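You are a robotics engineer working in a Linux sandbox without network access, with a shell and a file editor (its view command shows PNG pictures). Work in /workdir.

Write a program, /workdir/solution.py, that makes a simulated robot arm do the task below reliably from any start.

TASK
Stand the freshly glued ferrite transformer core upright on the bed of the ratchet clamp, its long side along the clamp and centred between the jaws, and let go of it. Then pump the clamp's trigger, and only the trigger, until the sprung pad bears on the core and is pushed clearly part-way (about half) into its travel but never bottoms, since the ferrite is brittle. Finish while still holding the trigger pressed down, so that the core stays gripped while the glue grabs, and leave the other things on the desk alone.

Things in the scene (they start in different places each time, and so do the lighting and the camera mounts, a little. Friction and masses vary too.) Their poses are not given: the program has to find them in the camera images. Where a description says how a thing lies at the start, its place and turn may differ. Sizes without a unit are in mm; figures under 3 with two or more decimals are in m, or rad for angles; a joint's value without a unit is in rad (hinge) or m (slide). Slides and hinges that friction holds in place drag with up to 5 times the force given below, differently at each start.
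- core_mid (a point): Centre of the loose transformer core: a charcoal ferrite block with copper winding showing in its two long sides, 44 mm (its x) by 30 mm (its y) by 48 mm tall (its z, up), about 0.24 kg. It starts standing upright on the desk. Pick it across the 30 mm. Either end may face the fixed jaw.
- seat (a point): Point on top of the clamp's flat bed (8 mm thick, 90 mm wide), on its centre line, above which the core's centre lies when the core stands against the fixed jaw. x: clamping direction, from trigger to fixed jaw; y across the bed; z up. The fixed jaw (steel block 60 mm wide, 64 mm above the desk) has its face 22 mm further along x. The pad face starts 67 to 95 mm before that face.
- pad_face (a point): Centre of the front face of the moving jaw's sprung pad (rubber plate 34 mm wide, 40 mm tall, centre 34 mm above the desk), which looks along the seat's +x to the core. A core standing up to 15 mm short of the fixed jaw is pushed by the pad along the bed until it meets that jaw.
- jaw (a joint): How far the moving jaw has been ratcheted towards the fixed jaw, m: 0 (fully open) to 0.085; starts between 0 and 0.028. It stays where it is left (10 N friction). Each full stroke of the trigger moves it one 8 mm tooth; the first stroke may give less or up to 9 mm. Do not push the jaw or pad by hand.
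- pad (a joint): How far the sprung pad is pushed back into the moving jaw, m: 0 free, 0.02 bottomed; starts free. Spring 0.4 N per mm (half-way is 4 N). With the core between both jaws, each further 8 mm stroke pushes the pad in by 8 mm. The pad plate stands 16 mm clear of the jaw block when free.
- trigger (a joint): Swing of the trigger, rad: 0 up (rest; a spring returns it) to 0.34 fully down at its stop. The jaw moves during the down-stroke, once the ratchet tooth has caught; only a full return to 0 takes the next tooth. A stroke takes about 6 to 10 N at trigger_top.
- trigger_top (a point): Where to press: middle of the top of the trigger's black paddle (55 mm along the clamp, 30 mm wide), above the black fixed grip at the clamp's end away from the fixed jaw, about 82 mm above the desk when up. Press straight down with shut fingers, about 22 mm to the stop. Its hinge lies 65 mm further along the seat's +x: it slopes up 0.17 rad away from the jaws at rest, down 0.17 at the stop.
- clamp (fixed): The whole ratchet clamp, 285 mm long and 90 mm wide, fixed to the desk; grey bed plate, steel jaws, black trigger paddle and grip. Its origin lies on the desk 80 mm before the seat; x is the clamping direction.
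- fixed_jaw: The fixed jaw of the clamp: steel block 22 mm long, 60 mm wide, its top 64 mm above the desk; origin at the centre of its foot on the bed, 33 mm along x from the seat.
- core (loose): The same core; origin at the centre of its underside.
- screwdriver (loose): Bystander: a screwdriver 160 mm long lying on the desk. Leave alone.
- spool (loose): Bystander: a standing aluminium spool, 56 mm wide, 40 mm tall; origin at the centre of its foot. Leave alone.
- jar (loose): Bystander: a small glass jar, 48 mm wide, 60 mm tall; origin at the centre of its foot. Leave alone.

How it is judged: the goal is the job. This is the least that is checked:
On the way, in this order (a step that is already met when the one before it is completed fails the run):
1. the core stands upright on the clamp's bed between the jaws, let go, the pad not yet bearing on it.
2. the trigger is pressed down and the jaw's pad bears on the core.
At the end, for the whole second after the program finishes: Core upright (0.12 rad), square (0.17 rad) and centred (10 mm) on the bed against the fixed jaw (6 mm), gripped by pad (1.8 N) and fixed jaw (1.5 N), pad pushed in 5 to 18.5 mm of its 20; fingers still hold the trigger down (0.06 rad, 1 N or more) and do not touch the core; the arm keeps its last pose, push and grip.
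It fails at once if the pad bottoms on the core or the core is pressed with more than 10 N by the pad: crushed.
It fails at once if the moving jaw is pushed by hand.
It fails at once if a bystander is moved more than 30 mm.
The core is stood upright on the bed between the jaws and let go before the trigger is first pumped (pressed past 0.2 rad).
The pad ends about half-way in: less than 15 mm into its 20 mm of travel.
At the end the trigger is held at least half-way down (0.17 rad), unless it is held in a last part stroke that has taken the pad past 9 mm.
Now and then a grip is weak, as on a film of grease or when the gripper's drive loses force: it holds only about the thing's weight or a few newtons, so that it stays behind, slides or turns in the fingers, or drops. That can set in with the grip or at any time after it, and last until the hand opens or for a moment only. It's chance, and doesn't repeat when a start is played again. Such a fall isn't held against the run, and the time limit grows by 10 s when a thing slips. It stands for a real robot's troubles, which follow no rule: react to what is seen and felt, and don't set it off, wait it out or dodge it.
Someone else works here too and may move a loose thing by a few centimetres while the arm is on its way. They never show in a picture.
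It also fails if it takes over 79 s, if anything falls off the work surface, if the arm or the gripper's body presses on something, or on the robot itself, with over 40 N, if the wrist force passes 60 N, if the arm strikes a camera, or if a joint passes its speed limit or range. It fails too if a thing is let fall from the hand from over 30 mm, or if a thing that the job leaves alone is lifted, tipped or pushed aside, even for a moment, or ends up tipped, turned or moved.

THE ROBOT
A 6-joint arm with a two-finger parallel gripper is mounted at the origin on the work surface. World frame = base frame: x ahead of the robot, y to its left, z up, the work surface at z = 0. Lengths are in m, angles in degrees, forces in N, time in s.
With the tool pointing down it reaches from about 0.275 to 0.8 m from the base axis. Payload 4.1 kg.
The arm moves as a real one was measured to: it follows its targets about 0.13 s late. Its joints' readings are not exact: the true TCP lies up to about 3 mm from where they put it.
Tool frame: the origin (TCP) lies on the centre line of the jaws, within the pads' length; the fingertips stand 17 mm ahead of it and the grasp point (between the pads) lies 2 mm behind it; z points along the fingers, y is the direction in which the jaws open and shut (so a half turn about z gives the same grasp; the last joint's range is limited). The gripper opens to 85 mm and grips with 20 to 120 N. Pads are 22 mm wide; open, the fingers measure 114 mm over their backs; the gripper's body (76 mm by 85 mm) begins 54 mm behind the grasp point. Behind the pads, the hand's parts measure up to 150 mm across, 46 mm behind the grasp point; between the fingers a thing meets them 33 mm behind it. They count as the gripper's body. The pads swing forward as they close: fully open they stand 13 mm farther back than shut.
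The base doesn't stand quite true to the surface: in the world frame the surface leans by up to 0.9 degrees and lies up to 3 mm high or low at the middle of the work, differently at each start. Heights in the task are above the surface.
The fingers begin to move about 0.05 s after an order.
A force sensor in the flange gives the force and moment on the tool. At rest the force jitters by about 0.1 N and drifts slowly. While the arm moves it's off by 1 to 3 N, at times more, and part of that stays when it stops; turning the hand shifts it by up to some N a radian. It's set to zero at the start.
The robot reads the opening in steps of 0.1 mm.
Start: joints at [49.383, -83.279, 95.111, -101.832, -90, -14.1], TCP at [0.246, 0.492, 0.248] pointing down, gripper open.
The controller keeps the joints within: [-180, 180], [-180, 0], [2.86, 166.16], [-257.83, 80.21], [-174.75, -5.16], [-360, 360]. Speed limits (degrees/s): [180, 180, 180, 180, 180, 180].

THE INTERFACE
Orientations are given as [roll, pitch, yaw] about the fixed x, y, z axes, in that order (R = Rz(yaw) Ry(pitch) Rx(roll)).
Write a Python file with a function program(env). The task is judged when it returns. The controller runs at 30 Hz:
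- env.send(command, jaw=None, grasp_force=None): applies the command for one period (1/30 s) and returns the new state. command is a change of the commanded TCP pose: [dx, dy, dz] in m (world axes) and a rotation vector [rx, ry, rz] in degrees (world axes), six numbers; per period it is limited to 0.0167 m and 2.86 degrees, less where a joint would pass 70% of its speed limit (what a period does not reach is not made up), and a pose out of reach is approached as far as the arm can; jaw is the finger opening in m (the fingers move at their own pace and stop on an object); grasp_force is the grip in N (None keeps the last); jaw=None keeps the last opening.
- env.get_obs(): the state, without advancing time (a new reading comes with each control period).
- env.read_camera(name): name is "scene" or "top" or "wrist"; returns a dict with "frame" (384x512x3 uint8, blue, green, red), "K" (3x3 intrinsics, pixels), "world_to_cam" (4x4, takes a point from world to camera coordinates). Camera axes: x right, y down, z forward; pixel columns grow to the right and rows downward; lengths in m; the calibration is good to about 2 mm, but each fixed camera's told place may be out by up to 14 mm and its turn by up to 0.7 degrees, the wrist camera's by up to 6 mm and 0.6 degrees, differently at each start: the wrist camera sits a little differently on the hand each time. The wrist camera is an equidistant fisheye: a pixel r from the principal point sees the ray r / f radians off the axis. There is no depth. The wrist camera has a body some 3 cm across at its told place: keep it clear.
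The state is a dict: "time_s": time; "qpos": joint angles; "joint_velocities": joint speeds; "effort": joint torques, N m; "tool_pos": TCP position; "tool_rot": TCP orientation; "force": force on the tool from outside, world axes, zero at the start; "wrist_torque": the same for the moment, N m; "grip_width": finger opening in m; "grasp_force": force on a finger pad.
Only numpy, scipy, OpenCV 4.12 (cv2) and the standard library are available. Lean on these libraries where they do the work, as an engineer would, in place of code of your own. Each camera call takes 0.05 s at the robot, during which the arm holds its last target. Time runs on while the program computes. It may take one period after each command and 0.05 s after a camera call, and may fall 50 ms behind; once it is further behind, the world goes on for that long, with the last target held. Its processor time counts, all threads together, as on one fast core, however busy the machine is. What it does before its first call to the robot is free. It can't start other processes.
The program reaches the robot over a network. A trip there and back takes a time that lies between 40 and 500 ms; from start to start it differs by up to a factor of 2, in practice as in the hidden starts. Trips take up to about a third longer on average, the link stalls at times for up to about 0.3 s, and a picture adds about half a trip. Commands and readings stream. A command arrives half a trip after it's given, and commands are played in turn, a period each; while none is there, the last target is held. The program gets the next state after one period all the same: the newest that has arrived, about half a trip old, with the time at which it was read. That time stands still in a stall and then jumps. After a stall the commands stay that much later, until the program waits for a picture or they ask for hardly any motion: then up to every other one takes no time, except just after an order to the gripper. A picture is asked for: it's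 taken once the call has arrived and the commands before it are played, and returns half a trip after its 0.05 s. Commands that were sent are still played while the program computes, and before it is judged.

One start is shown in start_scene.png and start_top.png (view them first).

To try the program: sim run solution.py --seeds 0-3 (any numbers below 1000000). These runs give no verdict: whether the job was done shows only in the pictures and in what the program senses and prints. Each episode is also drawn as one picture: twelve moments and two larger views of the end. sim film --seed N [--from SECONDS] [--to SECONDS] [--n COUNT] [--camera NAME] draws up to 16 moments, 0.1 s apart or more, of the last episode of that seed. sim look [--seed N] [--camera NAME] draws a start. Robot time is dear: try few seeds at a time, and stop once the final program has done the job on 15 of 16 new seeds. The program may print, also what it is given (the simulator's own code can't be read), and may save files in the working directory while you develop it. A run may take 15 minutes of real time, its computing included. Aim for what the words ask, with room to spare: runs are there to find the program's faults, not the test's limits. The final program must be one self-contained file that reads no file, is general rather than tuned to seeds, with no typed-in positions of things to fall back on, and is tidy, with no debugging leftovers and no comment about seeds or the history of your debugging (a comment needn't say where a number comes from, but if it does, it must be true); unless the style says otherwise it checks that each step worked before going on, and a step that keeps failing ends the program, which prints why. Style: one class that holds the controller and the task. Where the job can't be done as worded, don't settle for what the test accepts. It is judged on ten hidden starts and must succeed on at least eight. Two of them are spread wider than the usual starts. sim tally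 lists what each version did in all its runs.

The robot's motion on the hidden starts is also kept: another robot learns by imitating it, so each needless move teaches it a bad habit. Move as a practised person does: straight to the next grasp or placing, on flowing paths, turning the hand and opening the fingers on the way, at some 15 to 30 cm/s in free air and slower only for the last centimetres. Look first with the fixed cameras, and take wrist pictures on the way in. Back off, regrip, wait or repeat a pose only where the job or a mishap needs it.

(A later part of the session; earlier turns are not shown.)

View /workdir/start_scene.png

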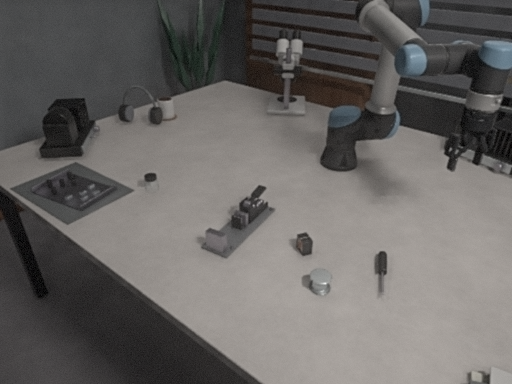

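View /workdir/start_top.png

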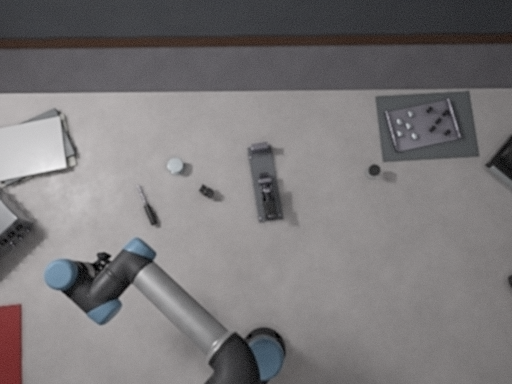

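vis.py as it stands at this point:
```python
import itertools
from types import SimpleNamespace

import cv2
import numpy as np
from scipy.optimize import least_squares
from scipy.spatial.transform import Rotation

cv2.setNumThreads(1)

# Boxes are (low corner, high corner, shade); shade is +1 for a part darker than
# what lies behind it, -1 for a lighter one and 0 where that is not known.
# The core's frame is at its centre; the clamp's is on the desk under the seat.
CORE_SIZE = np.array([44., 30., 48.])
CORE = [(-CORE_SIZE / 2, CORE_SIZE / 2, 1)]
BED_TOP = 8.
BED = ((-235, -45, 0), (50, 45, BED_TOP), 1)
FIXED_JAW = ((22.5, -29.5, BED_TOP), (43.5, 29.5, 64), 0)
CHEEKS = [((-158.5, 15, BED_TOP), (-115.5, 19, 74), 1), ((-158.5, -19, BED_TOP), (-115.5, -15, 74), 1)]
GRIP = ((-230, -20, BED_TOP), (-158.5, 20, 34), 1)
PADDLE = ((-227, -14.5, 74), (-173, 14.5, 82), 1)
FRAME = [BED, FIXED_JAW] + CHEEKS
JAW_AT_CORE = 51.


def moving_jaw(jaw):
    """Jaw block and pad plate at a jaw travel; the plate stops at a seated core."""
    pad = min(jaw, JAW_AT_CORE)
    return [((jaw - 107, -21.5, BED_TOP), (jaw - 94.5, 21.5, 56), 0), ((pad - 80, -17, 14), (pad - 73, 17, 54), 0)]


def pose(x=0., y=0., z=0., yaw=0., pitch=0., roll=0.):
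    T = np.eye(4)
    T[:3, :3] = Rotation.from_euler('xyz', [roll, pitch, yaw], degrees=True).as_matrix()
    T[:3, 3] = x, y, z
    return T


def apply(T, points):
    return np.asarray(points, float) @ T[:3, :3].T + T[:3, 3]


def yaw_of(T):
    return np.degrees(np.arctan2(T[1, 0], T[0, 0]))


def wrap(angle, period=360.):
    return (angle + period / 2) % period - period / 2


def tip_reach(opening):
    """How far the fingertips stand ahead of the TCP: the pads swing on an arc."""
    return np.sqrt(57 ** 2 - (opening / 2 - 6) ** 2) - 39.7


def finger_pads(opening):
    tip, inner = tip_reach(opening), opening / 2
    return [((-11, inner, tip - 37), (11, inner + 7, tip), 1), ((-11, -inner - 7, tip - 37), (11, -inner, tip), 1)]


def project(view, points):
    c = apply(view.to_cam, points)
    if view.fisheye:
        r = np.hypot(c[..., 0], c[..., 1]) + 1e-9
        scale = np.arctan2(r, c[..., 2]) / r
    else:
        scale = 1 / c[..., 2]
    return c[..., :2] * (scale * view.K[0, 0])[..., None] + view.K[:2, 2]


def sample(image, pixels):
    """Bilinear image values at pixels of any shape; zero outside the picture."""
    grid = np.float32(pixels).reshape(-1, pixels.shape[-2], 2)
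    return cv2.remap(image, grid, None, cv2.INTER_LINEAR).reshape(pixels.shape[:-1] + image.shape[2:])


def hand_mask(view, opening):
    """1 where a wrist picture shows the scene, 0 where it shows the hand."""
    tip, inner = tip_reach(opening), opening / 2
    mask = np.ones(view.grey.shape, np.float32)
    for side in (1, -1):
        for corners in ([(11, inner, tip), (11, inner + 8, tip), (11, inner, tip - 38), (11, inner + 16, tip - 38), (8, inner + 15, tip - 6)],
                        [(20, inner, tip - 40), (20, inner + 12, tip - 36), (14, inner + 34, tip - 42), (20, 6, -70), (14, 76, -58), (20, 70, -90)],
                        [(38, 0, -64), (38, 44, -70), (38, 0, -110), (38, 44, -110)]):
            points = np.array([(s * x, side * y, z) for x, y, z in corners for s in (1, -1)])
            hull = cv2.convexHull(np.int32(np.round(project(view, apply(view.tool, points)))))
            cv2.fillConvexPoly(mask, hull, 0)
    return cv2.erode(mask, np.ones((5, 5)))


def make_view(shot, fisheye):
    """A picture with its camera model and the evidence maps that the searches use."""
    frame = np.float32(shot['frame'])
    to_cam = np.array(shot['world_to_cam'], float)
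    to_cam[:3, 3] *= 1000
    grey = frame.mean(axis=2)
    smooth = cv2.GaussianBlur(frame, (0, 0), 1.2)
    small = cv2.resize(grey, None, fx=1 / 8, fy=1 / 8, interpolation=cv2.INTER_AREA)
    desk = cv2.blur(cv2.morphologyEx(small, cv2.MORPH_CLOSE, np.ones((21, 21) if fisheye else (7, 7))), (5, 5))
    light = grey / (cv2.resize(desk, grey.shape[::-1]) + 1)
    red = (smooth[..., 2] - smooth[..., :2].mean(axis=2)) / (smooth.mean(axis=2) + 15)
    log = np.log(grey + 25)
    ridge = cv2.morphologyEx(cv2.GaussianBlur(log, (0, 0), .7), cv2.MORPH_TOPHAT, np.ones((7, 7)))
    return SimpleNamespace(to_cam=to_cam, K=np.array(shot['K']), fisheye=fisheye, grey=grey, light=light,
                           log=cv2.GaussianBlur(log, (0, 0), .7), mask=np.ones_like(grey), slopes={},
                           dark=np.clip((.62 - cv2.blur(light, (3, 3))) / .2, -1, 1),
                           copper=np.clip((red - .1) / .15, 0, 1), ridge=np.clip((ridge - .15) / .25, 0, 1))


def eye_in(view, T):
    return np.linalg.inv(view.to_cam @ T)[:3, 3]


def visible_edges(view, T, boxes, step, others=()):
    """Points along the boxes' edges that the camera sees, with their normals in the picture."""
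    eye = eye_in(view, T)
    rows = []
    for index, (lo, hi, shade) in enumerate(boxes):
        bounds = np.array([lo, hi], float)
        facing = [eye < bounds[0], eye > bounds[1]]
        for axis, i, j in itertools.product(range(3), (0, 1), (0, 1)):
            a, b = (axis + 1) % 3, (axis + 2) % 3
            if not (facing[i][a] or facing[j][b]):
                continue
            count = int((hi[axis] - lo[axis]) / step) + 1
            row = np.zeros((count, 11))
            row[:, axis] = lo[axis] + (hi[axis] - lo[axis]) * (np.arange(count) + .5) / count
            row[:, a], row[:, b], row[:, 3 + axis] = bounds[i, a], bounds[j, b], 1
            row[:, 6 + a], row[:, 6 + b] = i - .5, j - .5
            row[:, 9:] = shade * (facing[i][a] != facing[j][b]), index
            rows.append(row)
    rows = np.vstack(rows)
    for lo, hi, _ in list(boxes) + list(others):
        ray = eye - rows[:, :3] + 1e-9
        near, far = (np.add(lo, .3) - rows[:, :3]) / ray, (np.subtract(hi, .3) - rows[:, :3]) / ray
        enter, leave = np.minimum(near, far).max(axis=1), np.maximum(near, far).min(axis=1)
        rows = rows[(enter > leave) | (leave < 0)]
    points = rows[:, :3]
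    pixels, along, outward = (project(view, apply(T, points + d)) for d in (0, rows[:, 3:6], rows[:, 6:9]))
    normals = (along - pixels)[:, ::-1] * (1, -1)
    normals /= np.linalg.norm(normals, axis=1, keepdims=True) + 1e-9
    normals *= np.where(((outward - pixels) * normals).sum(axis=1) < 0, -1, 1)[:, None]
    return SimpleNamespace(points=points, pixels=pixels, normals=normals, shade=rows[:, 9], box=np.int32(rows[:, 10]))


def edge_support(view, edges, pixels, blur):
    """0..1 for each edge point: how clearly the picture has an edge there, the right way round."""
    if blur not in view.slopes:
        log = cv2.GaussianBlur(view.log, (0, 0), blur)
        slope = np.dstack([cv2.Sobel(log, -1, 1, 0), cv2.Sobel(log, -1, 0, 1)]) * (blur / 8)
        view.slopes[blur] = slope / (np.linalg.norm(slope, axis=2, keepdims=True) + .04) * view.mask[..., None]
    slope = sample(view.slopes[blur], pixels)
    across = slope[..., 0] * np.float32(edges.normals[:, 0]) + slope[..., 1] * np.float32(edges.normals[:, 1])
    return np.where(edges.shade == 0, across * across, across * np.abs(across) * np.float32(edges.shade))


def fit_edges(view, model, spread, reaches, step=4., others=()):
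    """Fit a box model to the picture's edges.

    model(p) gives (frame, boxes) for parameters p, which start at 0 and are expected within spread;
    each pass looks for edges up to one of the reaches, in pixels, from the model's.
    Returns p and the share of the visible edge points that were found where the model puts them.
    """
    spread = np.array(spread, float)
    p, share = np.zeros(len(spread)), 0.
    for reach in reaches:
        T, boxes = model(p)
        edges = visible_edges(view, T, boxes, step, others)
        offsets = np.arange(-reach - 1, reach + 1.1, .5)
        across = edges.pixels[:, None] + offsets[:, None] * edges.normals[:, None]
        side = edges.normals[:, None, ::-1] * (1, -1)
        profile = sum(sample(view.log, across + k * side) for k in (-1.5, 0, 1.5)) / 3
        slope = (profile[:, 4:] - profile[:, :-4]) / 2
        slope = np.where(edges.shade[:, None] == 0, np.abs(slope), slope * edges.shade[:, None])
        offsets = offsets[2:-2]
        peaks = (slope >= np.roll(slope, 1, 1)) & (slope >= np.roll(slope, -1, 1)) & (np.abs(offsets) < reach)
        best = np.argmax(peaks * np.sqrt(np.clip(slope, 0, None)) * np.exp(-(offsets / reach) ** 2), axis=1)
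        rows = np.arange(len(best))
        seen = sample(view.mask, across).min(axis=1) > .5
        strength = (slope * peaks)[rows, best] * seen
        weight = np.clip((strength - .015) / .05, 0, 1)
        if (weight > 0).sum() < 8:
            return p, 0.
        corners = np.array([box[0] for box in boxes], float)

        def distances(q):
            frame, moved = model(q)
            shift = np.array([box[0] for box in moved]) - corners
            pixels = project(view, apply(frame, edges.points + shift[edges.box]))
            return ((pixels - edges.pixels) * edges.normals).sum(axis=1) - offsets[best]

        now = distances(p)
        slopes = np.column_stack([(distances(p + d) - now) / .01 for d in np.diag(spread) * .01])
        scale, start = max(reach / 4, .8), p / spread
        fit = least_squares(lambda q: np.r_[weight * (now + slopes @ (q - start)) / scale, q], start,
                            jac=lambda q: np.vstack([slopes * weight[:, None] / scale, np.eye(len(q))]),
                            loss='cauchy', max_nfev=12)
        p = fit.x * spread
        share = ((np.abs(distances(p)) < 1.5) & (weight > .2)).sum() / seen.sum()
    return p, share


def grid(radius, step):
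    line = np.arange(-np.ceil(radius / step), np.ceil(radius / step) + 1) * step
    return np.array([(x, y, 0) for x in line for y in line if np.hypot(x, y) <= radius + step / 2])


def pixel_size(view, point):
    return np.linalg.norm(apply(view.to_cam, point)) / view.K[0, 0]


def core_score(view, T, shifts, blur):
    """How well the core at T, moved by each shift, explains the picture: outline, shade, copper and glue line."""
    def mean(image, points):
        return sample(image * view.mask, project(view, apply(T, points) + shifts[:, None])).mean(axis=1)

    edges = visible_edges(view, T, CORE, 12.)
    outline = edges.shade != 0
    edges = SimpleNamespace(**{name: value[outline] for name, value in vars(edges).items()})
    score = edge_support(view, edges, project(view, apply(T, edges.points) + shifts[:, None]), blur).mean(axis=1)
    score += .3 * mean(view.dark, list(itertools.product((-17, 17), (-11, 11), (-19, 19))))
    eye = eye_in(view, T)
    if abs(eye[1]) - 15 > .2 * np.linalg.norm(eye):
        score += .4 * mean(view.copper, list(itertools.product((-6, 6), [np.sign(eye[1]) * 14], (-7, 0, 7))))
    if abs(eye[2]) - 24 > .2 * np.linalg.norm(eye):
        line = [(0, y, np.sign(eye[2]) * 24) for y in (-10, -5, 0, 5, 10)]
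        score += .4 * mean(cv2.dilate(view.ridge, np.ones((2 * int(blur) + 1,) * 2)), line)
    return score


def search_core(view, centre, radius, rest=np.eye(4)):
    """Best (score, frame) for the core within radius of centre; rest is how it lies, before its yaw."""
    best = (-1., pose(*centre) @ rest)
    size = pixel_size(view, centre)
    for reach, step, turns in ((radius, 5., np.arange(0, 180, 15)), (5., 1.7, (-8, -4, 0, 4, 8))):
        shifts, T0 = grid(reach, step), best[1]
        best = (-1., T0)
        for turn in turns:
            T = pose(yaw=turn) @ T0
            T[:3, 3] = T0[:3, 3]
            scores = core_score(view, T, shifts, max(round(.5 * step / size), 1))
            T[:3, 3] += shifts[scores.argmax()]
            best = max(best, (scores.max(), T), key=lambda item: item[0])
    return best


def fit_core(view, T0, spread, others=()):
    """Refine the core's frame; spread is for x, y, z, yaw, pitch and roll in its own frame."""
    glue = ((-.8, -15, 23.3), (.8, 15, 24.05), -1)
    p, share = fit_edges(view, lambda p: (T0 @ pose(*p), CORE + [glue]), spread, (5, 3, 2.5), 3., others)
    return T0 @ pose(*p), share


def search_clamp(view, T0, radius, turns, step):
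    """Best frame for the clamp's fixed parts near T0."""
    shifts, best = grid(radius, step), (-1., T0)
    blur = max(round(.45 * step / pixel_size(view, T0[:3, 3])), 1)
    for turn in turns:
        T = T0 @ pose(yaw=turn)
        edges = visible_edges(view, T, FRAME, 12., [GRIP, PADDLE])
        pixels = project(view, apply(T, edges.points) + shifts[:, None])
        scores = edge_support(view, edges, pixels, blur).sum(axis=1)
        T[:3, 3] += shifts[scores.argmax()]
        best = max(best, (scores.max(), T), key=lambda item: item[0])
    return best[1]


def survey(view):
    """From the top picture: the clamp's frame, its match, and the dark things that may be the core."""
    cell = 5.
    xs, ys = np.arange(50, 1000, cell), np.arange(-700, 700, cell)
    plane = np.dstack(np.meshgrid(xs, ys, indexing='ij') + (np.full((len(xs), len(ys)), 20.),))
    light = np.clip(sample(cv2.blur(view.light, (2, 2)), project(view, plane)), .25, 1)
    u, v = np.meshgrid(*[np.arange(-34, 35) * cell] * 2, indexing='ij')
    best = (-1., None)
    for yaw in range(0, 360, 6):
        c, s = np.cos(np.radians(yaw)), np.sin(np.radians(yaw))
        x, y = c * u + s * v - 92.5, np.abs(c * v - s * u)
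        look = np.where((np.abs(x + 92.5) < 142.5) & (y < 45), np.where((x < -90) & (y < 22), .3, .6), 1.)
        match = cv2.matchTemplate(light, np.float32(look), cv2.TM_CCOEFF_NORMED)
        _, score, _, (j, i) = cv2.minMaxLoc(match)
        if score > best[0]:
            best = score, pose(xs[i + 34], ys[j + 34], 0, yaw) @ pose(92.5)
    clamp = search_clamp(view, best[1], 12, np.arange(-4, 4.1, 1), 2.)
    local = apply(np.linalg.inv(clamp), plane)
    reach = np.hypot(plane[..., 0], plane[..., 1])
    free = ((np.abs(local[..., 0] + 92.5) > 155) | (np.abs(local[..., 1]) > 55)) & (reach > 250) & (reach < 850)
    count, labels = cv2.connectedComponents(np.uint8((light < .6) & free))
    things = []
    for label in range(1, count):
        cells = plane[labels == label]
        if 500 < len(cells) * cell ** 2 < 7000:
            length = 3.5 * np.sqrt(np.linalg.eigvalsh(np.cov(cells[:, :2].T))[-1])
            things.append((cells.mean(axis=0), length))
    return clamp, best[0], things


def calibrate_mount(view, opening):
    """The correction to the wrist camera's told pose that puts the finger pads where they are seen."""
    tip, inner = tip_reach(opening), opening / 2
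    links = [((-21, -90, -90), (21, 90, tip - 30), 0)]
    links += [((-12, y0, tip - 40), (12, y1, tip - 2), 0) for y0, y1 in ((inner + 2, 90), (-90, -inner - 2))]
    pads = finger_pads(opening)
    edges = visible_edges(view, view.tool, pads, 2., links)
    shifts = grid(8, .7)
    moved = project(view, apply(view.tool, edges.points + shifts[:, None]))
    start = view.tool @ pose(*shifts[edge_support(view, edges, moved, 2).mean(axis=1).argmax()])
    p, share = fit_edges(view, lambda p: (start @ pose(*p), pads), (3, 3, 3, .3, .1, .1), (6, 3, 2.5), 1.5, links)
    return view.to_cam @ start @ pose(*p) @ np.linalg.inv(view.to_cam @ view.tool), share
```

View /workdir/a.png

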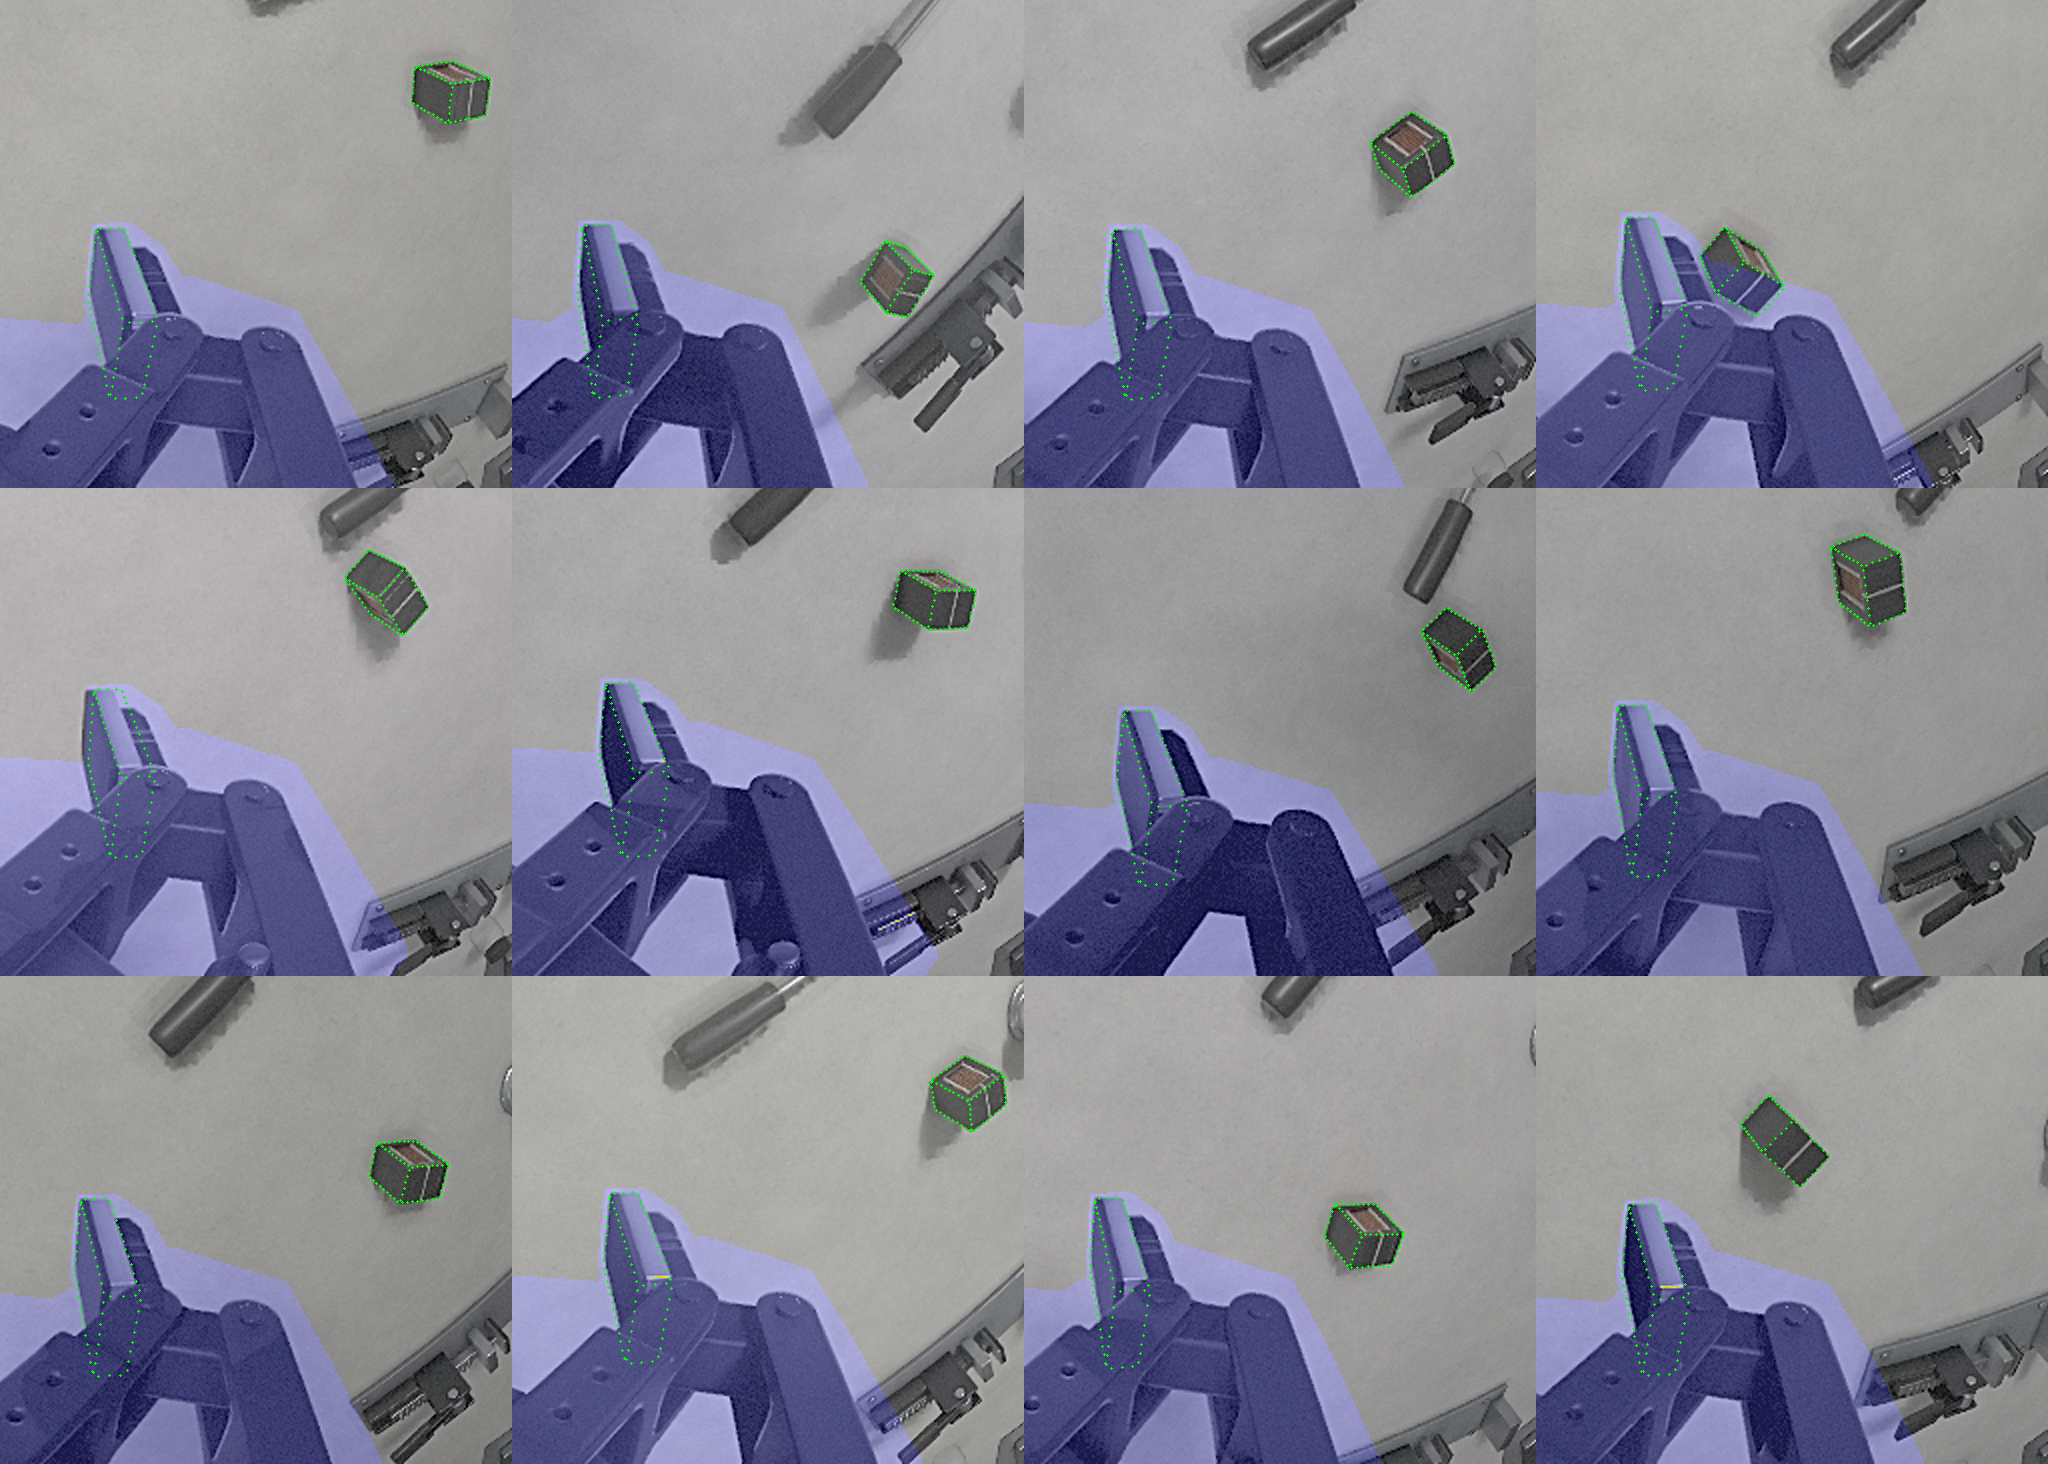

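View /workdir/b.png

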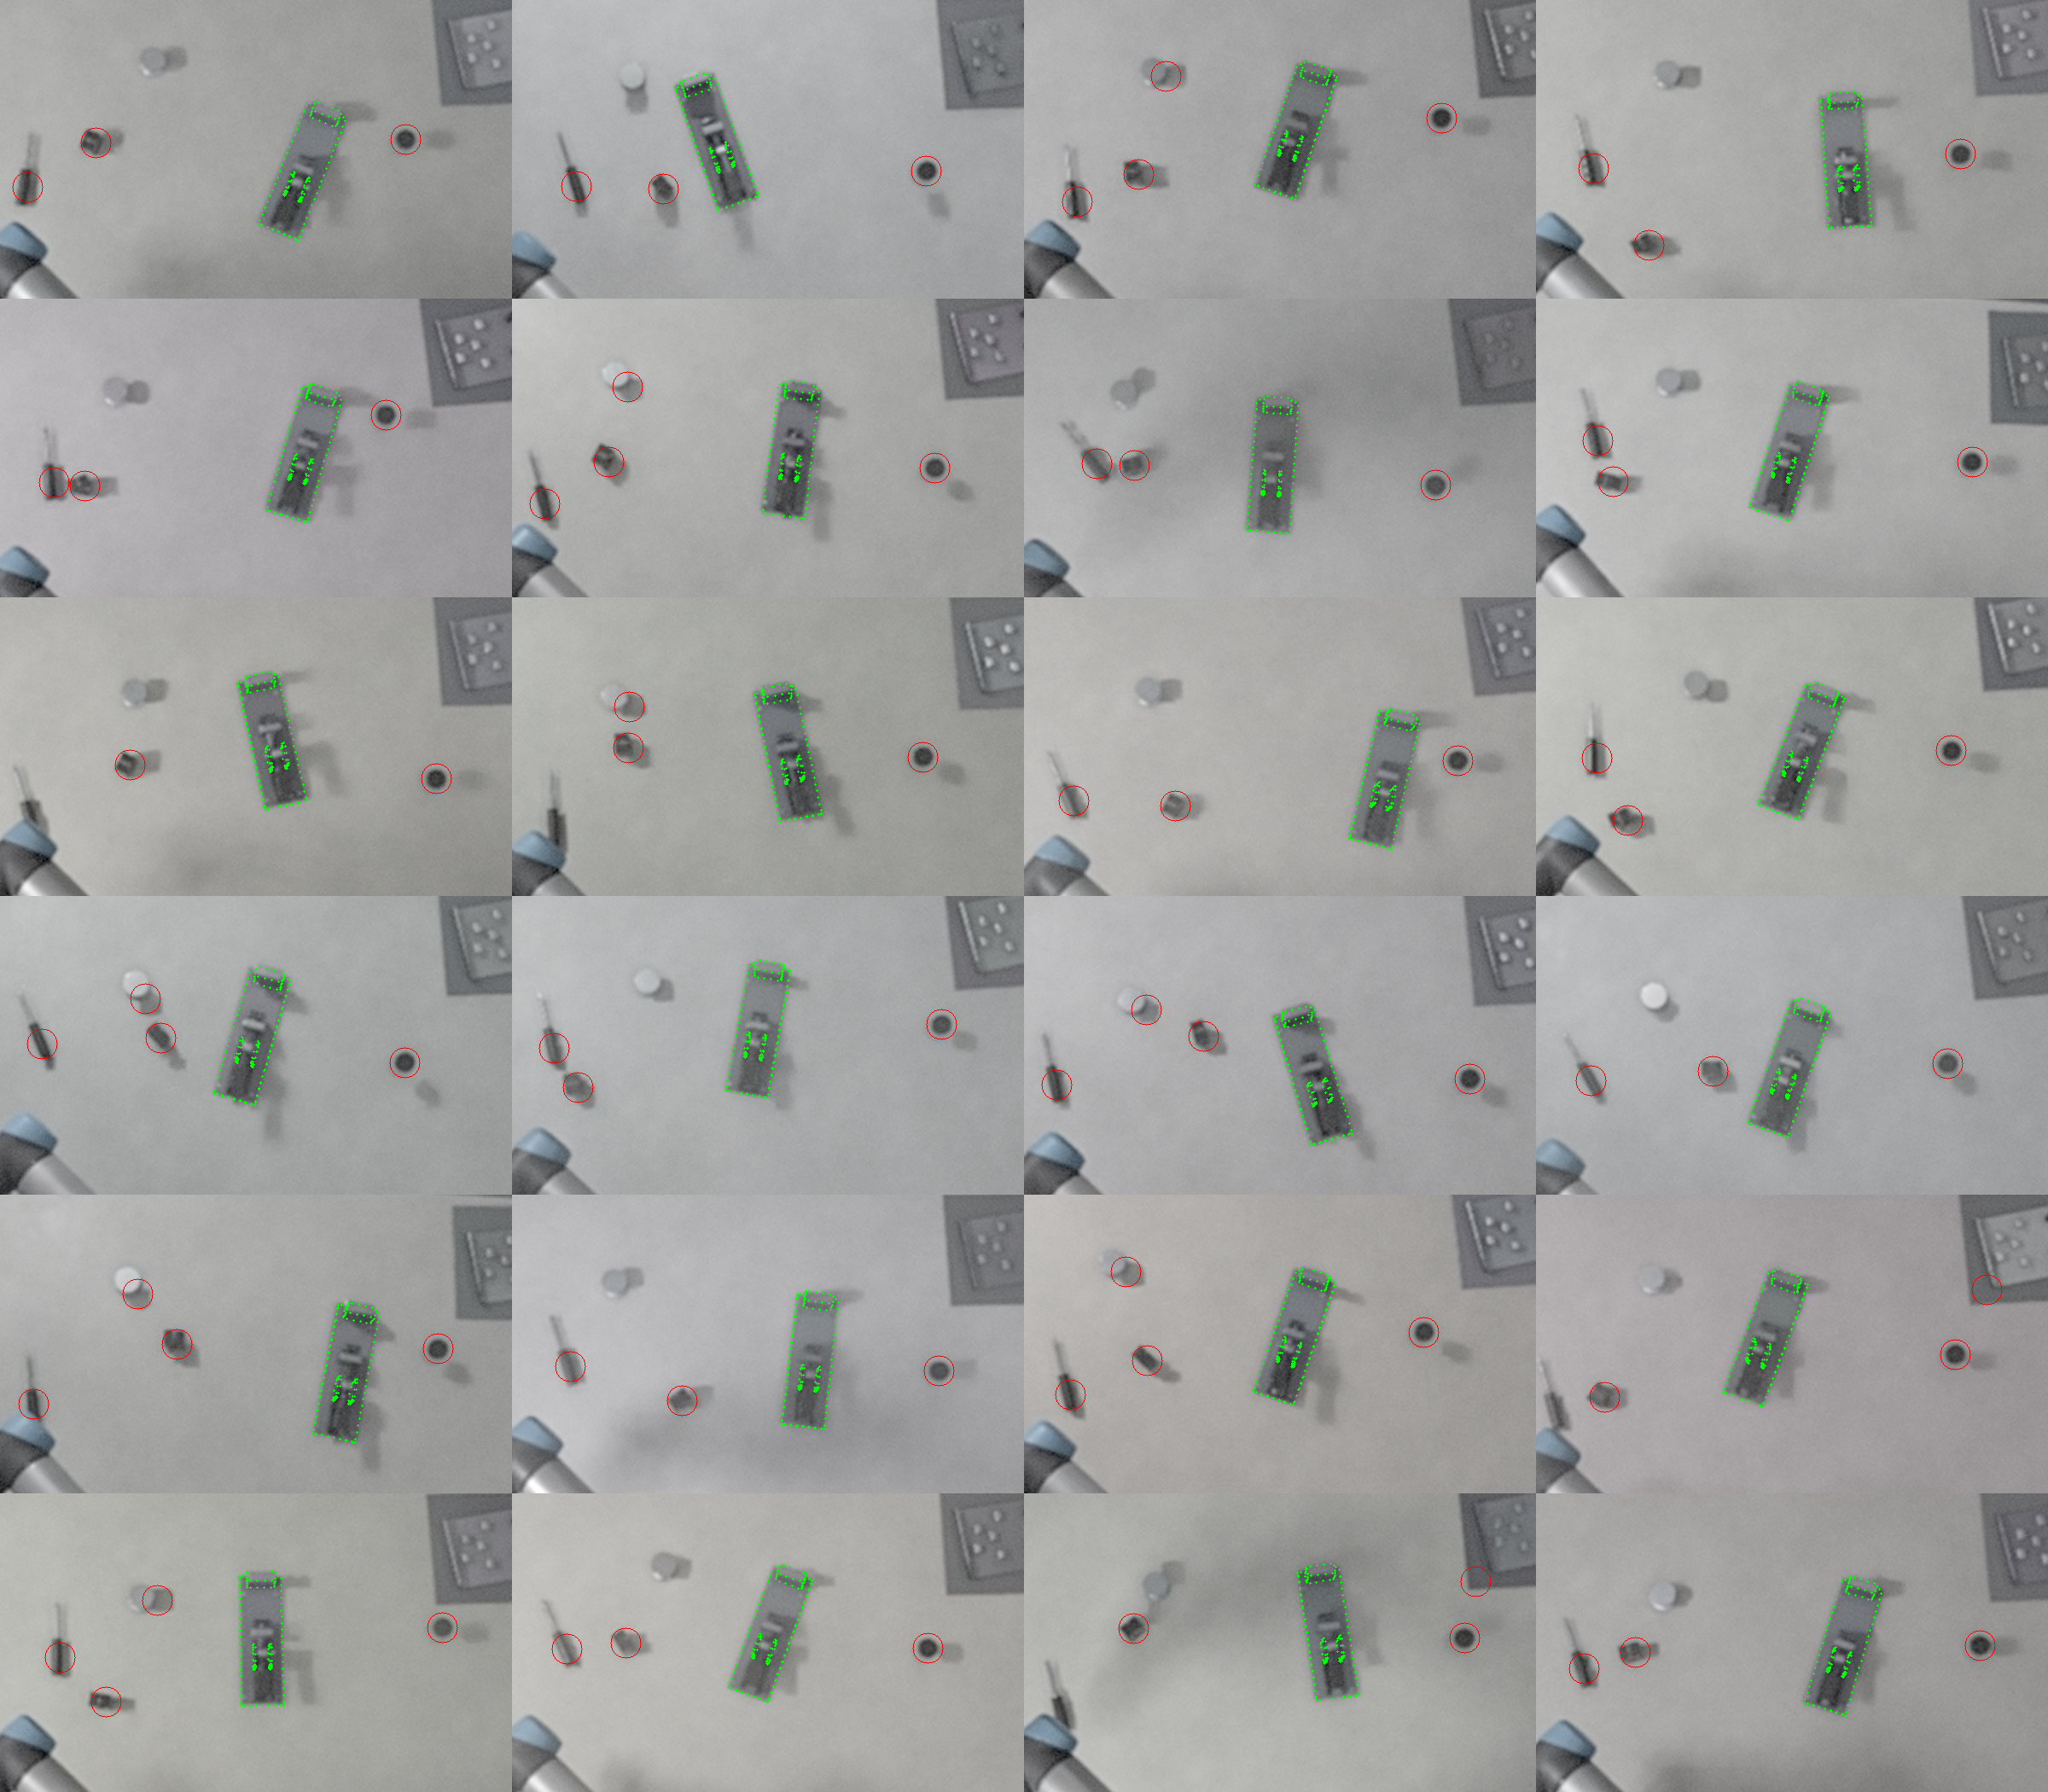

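```bash
cd /workdir; python3 - <<'E'
s=open('vis.py').read()
s=s.replace("""    tip, inner = tip_reach(opening), opening / 2
    return [((-11, inner, tip - 37), (11, inner + 7, tip), 1), ((-11, -inner - 7, tip - 37), (11, -inner, tip), 1)]""","""    tip, inner = tip_reach(opening), opening / 2 + 1.1
    return [((-11, inner, tip - 37), (11, inner + 6.4, tip), 1), ((-11, -inner - 6.4, tip - 37), (11, -inner, tip), 1)]""")
s=s.replace("""                        [(20, inner, tip - 40), (20, inner + 12, tip - 36), (14, inner + 34, tip - 42), (20, 6, -70), (14, 76, -58), (20, 70, -90)],
                        [(38, 0, -64), (38, 44, -70), (38, 0, -110), (38, 44, -110)]):""","""                        [(15, inner, tip - 43), (15, inner + 10, tip - 38), (8, inner + 32, tip - 42), (20, 6, -76), (14, 72, -66), (20, 70, -90)],
                        [(16, 0, -64), (16, 20, -64), (38, 44, -90), (38, 0, -110), (38, 44, -110)]):""")
s=s.replace("((inner + 2, 90), (-90, -inner - 2))","((inner + 3, 90), (-90, -inner - 3))")
s=s.replace("shifts = grid(8, .7)","shifts = np.vstack([grid(9, .8) + (0, 0, z) for z in (-4, -2, 0, 2, 4)])")
open('vis.py','w').write(s)
E
OMP_NUM_THREADS=1 python3 tv.py | cut -c1-30
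cat > ctl1.py <<'E'
RATE=30.
class Job:
    def __init__(self, env):
        self.env=env; self.obs=env.get_obs()
        r=self.obs['tool_rot']
        self.target=np.r_[self.obs['tool_pos']*1000,r[2],0.]
        self.rotation=Rotation.from_euler('xyz',r,degrees=True)
        self.mount=np.eye(4); self.log=[]; self.shots=[]
    def step(self,target,opening=None,grip=None):
        rotation=Rotation.from_euler('xyz',[180,target[4],target[3]],degrees=True)
        c=np.r_[(target[:3]-self.target[:3])/1000,(rotation*self.rotation.inv()).as_rotvec(degrees=True)]
        self.obs=self.env.send(c,jaw=None if opening is None else opening/1000,grasp_force=grip)
        self.target,self.rotation=np.array(target,float),rotation
        self.log.append((self.target,self.obs))
    def move(self,*legs,opening=None,grip=None,until=None,blend=.35):
        knots,times=[self.target],[0.]
        for goal,speed in legs:
            d=goal-knots[-1]; times.append(times[-1]+max(np.linalg.norm(d[:3])/speed,np.linalg.norm(d[3:])/70,1e-3)); knots.append(goal)
        w=np.hanning(int(blend*RATE)+2)[1:-1]; w/=w.sum()
        t=np.arange(2-len(w),np.ceil(times[-1]*RATE)+len(w))/RATE
        path=np.column_stack([np.convolve(np.interp(t,times,k),w,'valid') for k in np.array(knots).T])
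        for p in path:
            self.step(p,opening,grip); opening=grip=None
            if until and until(): return True
        return False
    def hold(self,s,**k):
        for i in range(int(s*RATE)): self.step(self.target,**k); k={}
    def look(self,tag):
        shot=self.env.read_camera('wrist'); self.obs=self.env.get_obs()
        v=make_view(shot,True)
        self.shots.append(dict(shot,obs=self.obs,tag=tag,mount=self.mount,target=self.target))
        if not hasattr(self,'hand_to_cam'):
            v.tool=pose(*self.target[:4],roll=180); self.hand_to_cam=v.to_cam@v.tool
            self.mount,sh=calibrate_mount(v,self.obs['grip_width']*1000); print('mount',self.mount[:3,3],sh)
        v.tool=np.linalg.inv(v.to_cam)@self.hand_to_cam
        v.to_cam=self.mount@v.to_cam; v.mask=hand_mask(v,self.obs['grip_width']*1000)
        return v
    def at(self,F,x,y,z,turn=0):
        return np.r_[apply(F,(x,y,z)),self.target[3]+wrap(yaw_of(F)+turn-self.target[3]),0]
    def run(self):
        top=make_view(self.env.read_camera('top'),False); v=self.look('start')
        C,m,th=survey(top)
        sc,T=max([search_core(v,(*c[:2],24),40+l/2) for c,l in th],key=lambda a:a[0])
        if abs(wrap(yaw_of(T)-(yaw_of(C)+self.target[3])/2))>90: T=T@pose(yaw=180)
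        self.move((self.at(T,-15,0,70),280),opening=56)
        v=self.look('core'); sc,T2=search_core(v,T[:3,3],55); T2,sh=fit_core(v,T2,(5,5,3,5,.5,.5))
        if abs(wrap(yaw_of(T2)-self.target[3]))>90: T2=T2@pose(yaw=180)
        print('core',T[:3,3],yaw_of(T),T2[:3,3],yaw_of(T2),sc,sh); T=T2
        self.move((self.at(T,0,0,48),150),(self.at(T,0,0,7),110),opening=46)
        self.hold(.8,opening=0,grip=25); print(self.obs)
        g=self.target+(0,0,50,0,0); s=self.at(C,-10,95,0); s[2]=g[2]
        self.move((g,200),(s,250))
        v=self.look('standoff'); C2=search_clamp(v,C,35,(-3,-1.5,0,1.5,3),3.)
        p,sh=fit_edges(v,lambda p:(C2@pose(*p),FRAME),(3,3,3,1.5,.5,.5),(6,4,2.5),5.,[GRIP,PADDLE]); C2=C2@pose(*p)
        print('clamp',C[:3,3],yaw_of(C),C2[:3,3],yaw_of(C2),p,sh); C=C2; self.C=C
        self.move((self.at(C,-9,45,75),200),(self.at(C,-9,0,55),150),(self.at(C,-9,0,44),60))
        self.hold(.3);f0=self.obs['force'][2]
        self.move((self.at(C,-9,0,33),6),until=lambda:self.obs['force'][2]-f0>15); self.hold(.3)
        print('placed',apply(np.linalg.inv(C),self.target[:3]),self.obs['force'])
        self.hold(.4,opening=46)
        self.move((self.at(C,-9,0,120),200)); self.look('above')
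        self.move((self.at(C,-200,0,112,55),250),opening=0,grip=60)
        self.look('trigger')
        for k in range(7):
            self.hold(.3);f0=self.obs['force'][2]
            self.move((self.at(C,-200,0,84,55),20 if k<2 else 60),(self.at(C,-200,0,70,55),6),until=lambda:self.obs['force'][2]-f0>25,blend=.2)
            self.look('down')
            self.move((self.at(C,-200,0,108,55),60),blend=.2)
            if k in(0,6): self.look('up')
def program(env):
    import pickle
    np.set_printoptions(precision=2,suppress=True)
    j=Job(env)
    try: j.run()
    finally: pickle.dump((j.log,j.shots,j.C),open('data/x1.pkl','wb'))
E
cat vis.py ctl1.py > x1.py; sim run x1.py --seeds 0
```

```text
0 [ 5.87 -3.1   0.09] 0.85 cla
1 [3.55 5.92 3.23] 0.73 clamp 
2 [ 7.08 -0.01 -0.7 ] 0.75 cla
3 [1.98 0.82 2.7 ] 0.72 clamp 
4 [ 0.6   1.7  -2.98] 0.7 clam
5 [-3.08 -0.45 -0.29] 0.88 cla
6 [ 1.14 -0.82  6.58] 0.88 cla
7 [1.44 3.11 3.33] 0.83 clamp 
8 [2.71 2.48 3.3 ] 0.81 clamp 
9 [ 1.21 -1.26  3.48] 0.78 cla
10 [ 5.63  5.04 -1.78] 0.8 cla
11 [ 6.15 -0.94  0.29] 0.81 cl
12 [-0.98  1.58  6.07] 0.78 cl
13 [ 1.16 -1.95  4.63] 0.8 cla
14 [ 3.72 -0.11  3.18] 0.81 cl
15 [-0.2   6.68  6.69] 0.76 cl
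16 [4.09 2.14 5.81] 0.74 clamp
17 [-2.55  1.6   5.8 ] 0.82 cl
18 [ 4.16 -0.08  6.73] 0.82 cl
19 [2.83 4.03 2.16] 0.83 clamp
20 [1.05 1.55 4.04] 0.72 clamp
21 [-0.03  1.4   2.63] 0.77 cl
22 [ 3.82  0.45 -0.33] 0.83 cl
23 [2.12 0.19 7.33] 0.83 clamp
[2.23 1.25 3.  ] [2.57 2.37 2.
seed 0: stopped at 22.72 s: the force at the wrist passed 60 N (22.72 s, 0.14 s of it while the program computed)
  peaks (forces smoothed over 0.04 s; joint_speed as a share of its limit): {'wrist_N': 60.81, 'joint_speed': 0.42}
  printed:
    mount [2.66 5.67 1.51] 0.8541666666666666
    core [568.4  313.75  24.  ] -19.00000000000002 [563.22 308.19  26.44] -17.355770104539875 1.1081568 0.959349593495935
    {'time_s': 4.1417, 'qpos': array([  16.64,  -59.34,   96.82, -127.51,  -90.  ,   33.99]), 'joint_velocities': array([ 0.03,  0.15, -0.  , -0.12,  0.08,  0.02]), 'effort': array([ -0.27, -40.33, -18.14,  -2.45,   0.01,   0.01]), 'tool_pos': array([0.56, 0.31, 0.03]), 'tool_rot': array([-179.99,   -0.02,  -17.36]), 'force': array([ 3.05, -6.18,  2.3 ]), 'wrist_torque': array([-0.27,  0.07, -0.06]), 'grasp_force': 27.680753767490387, 'grip_width': 0.029748}
    clamp [ 600.5  -182.62    0.  ] -21.999999999999993 [ 602.86 -180.48   -1.06] -20.099750650568847 [-0.3  -1.02 -1.06  0.4   0.42  0.12] 0.7511961722488039
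    placed [-9.   0.  36.1] [-1.14 -4.17 26.71]
seed 0 drawn, picture: /workdir/pics/film_4_0.png
1 run
```

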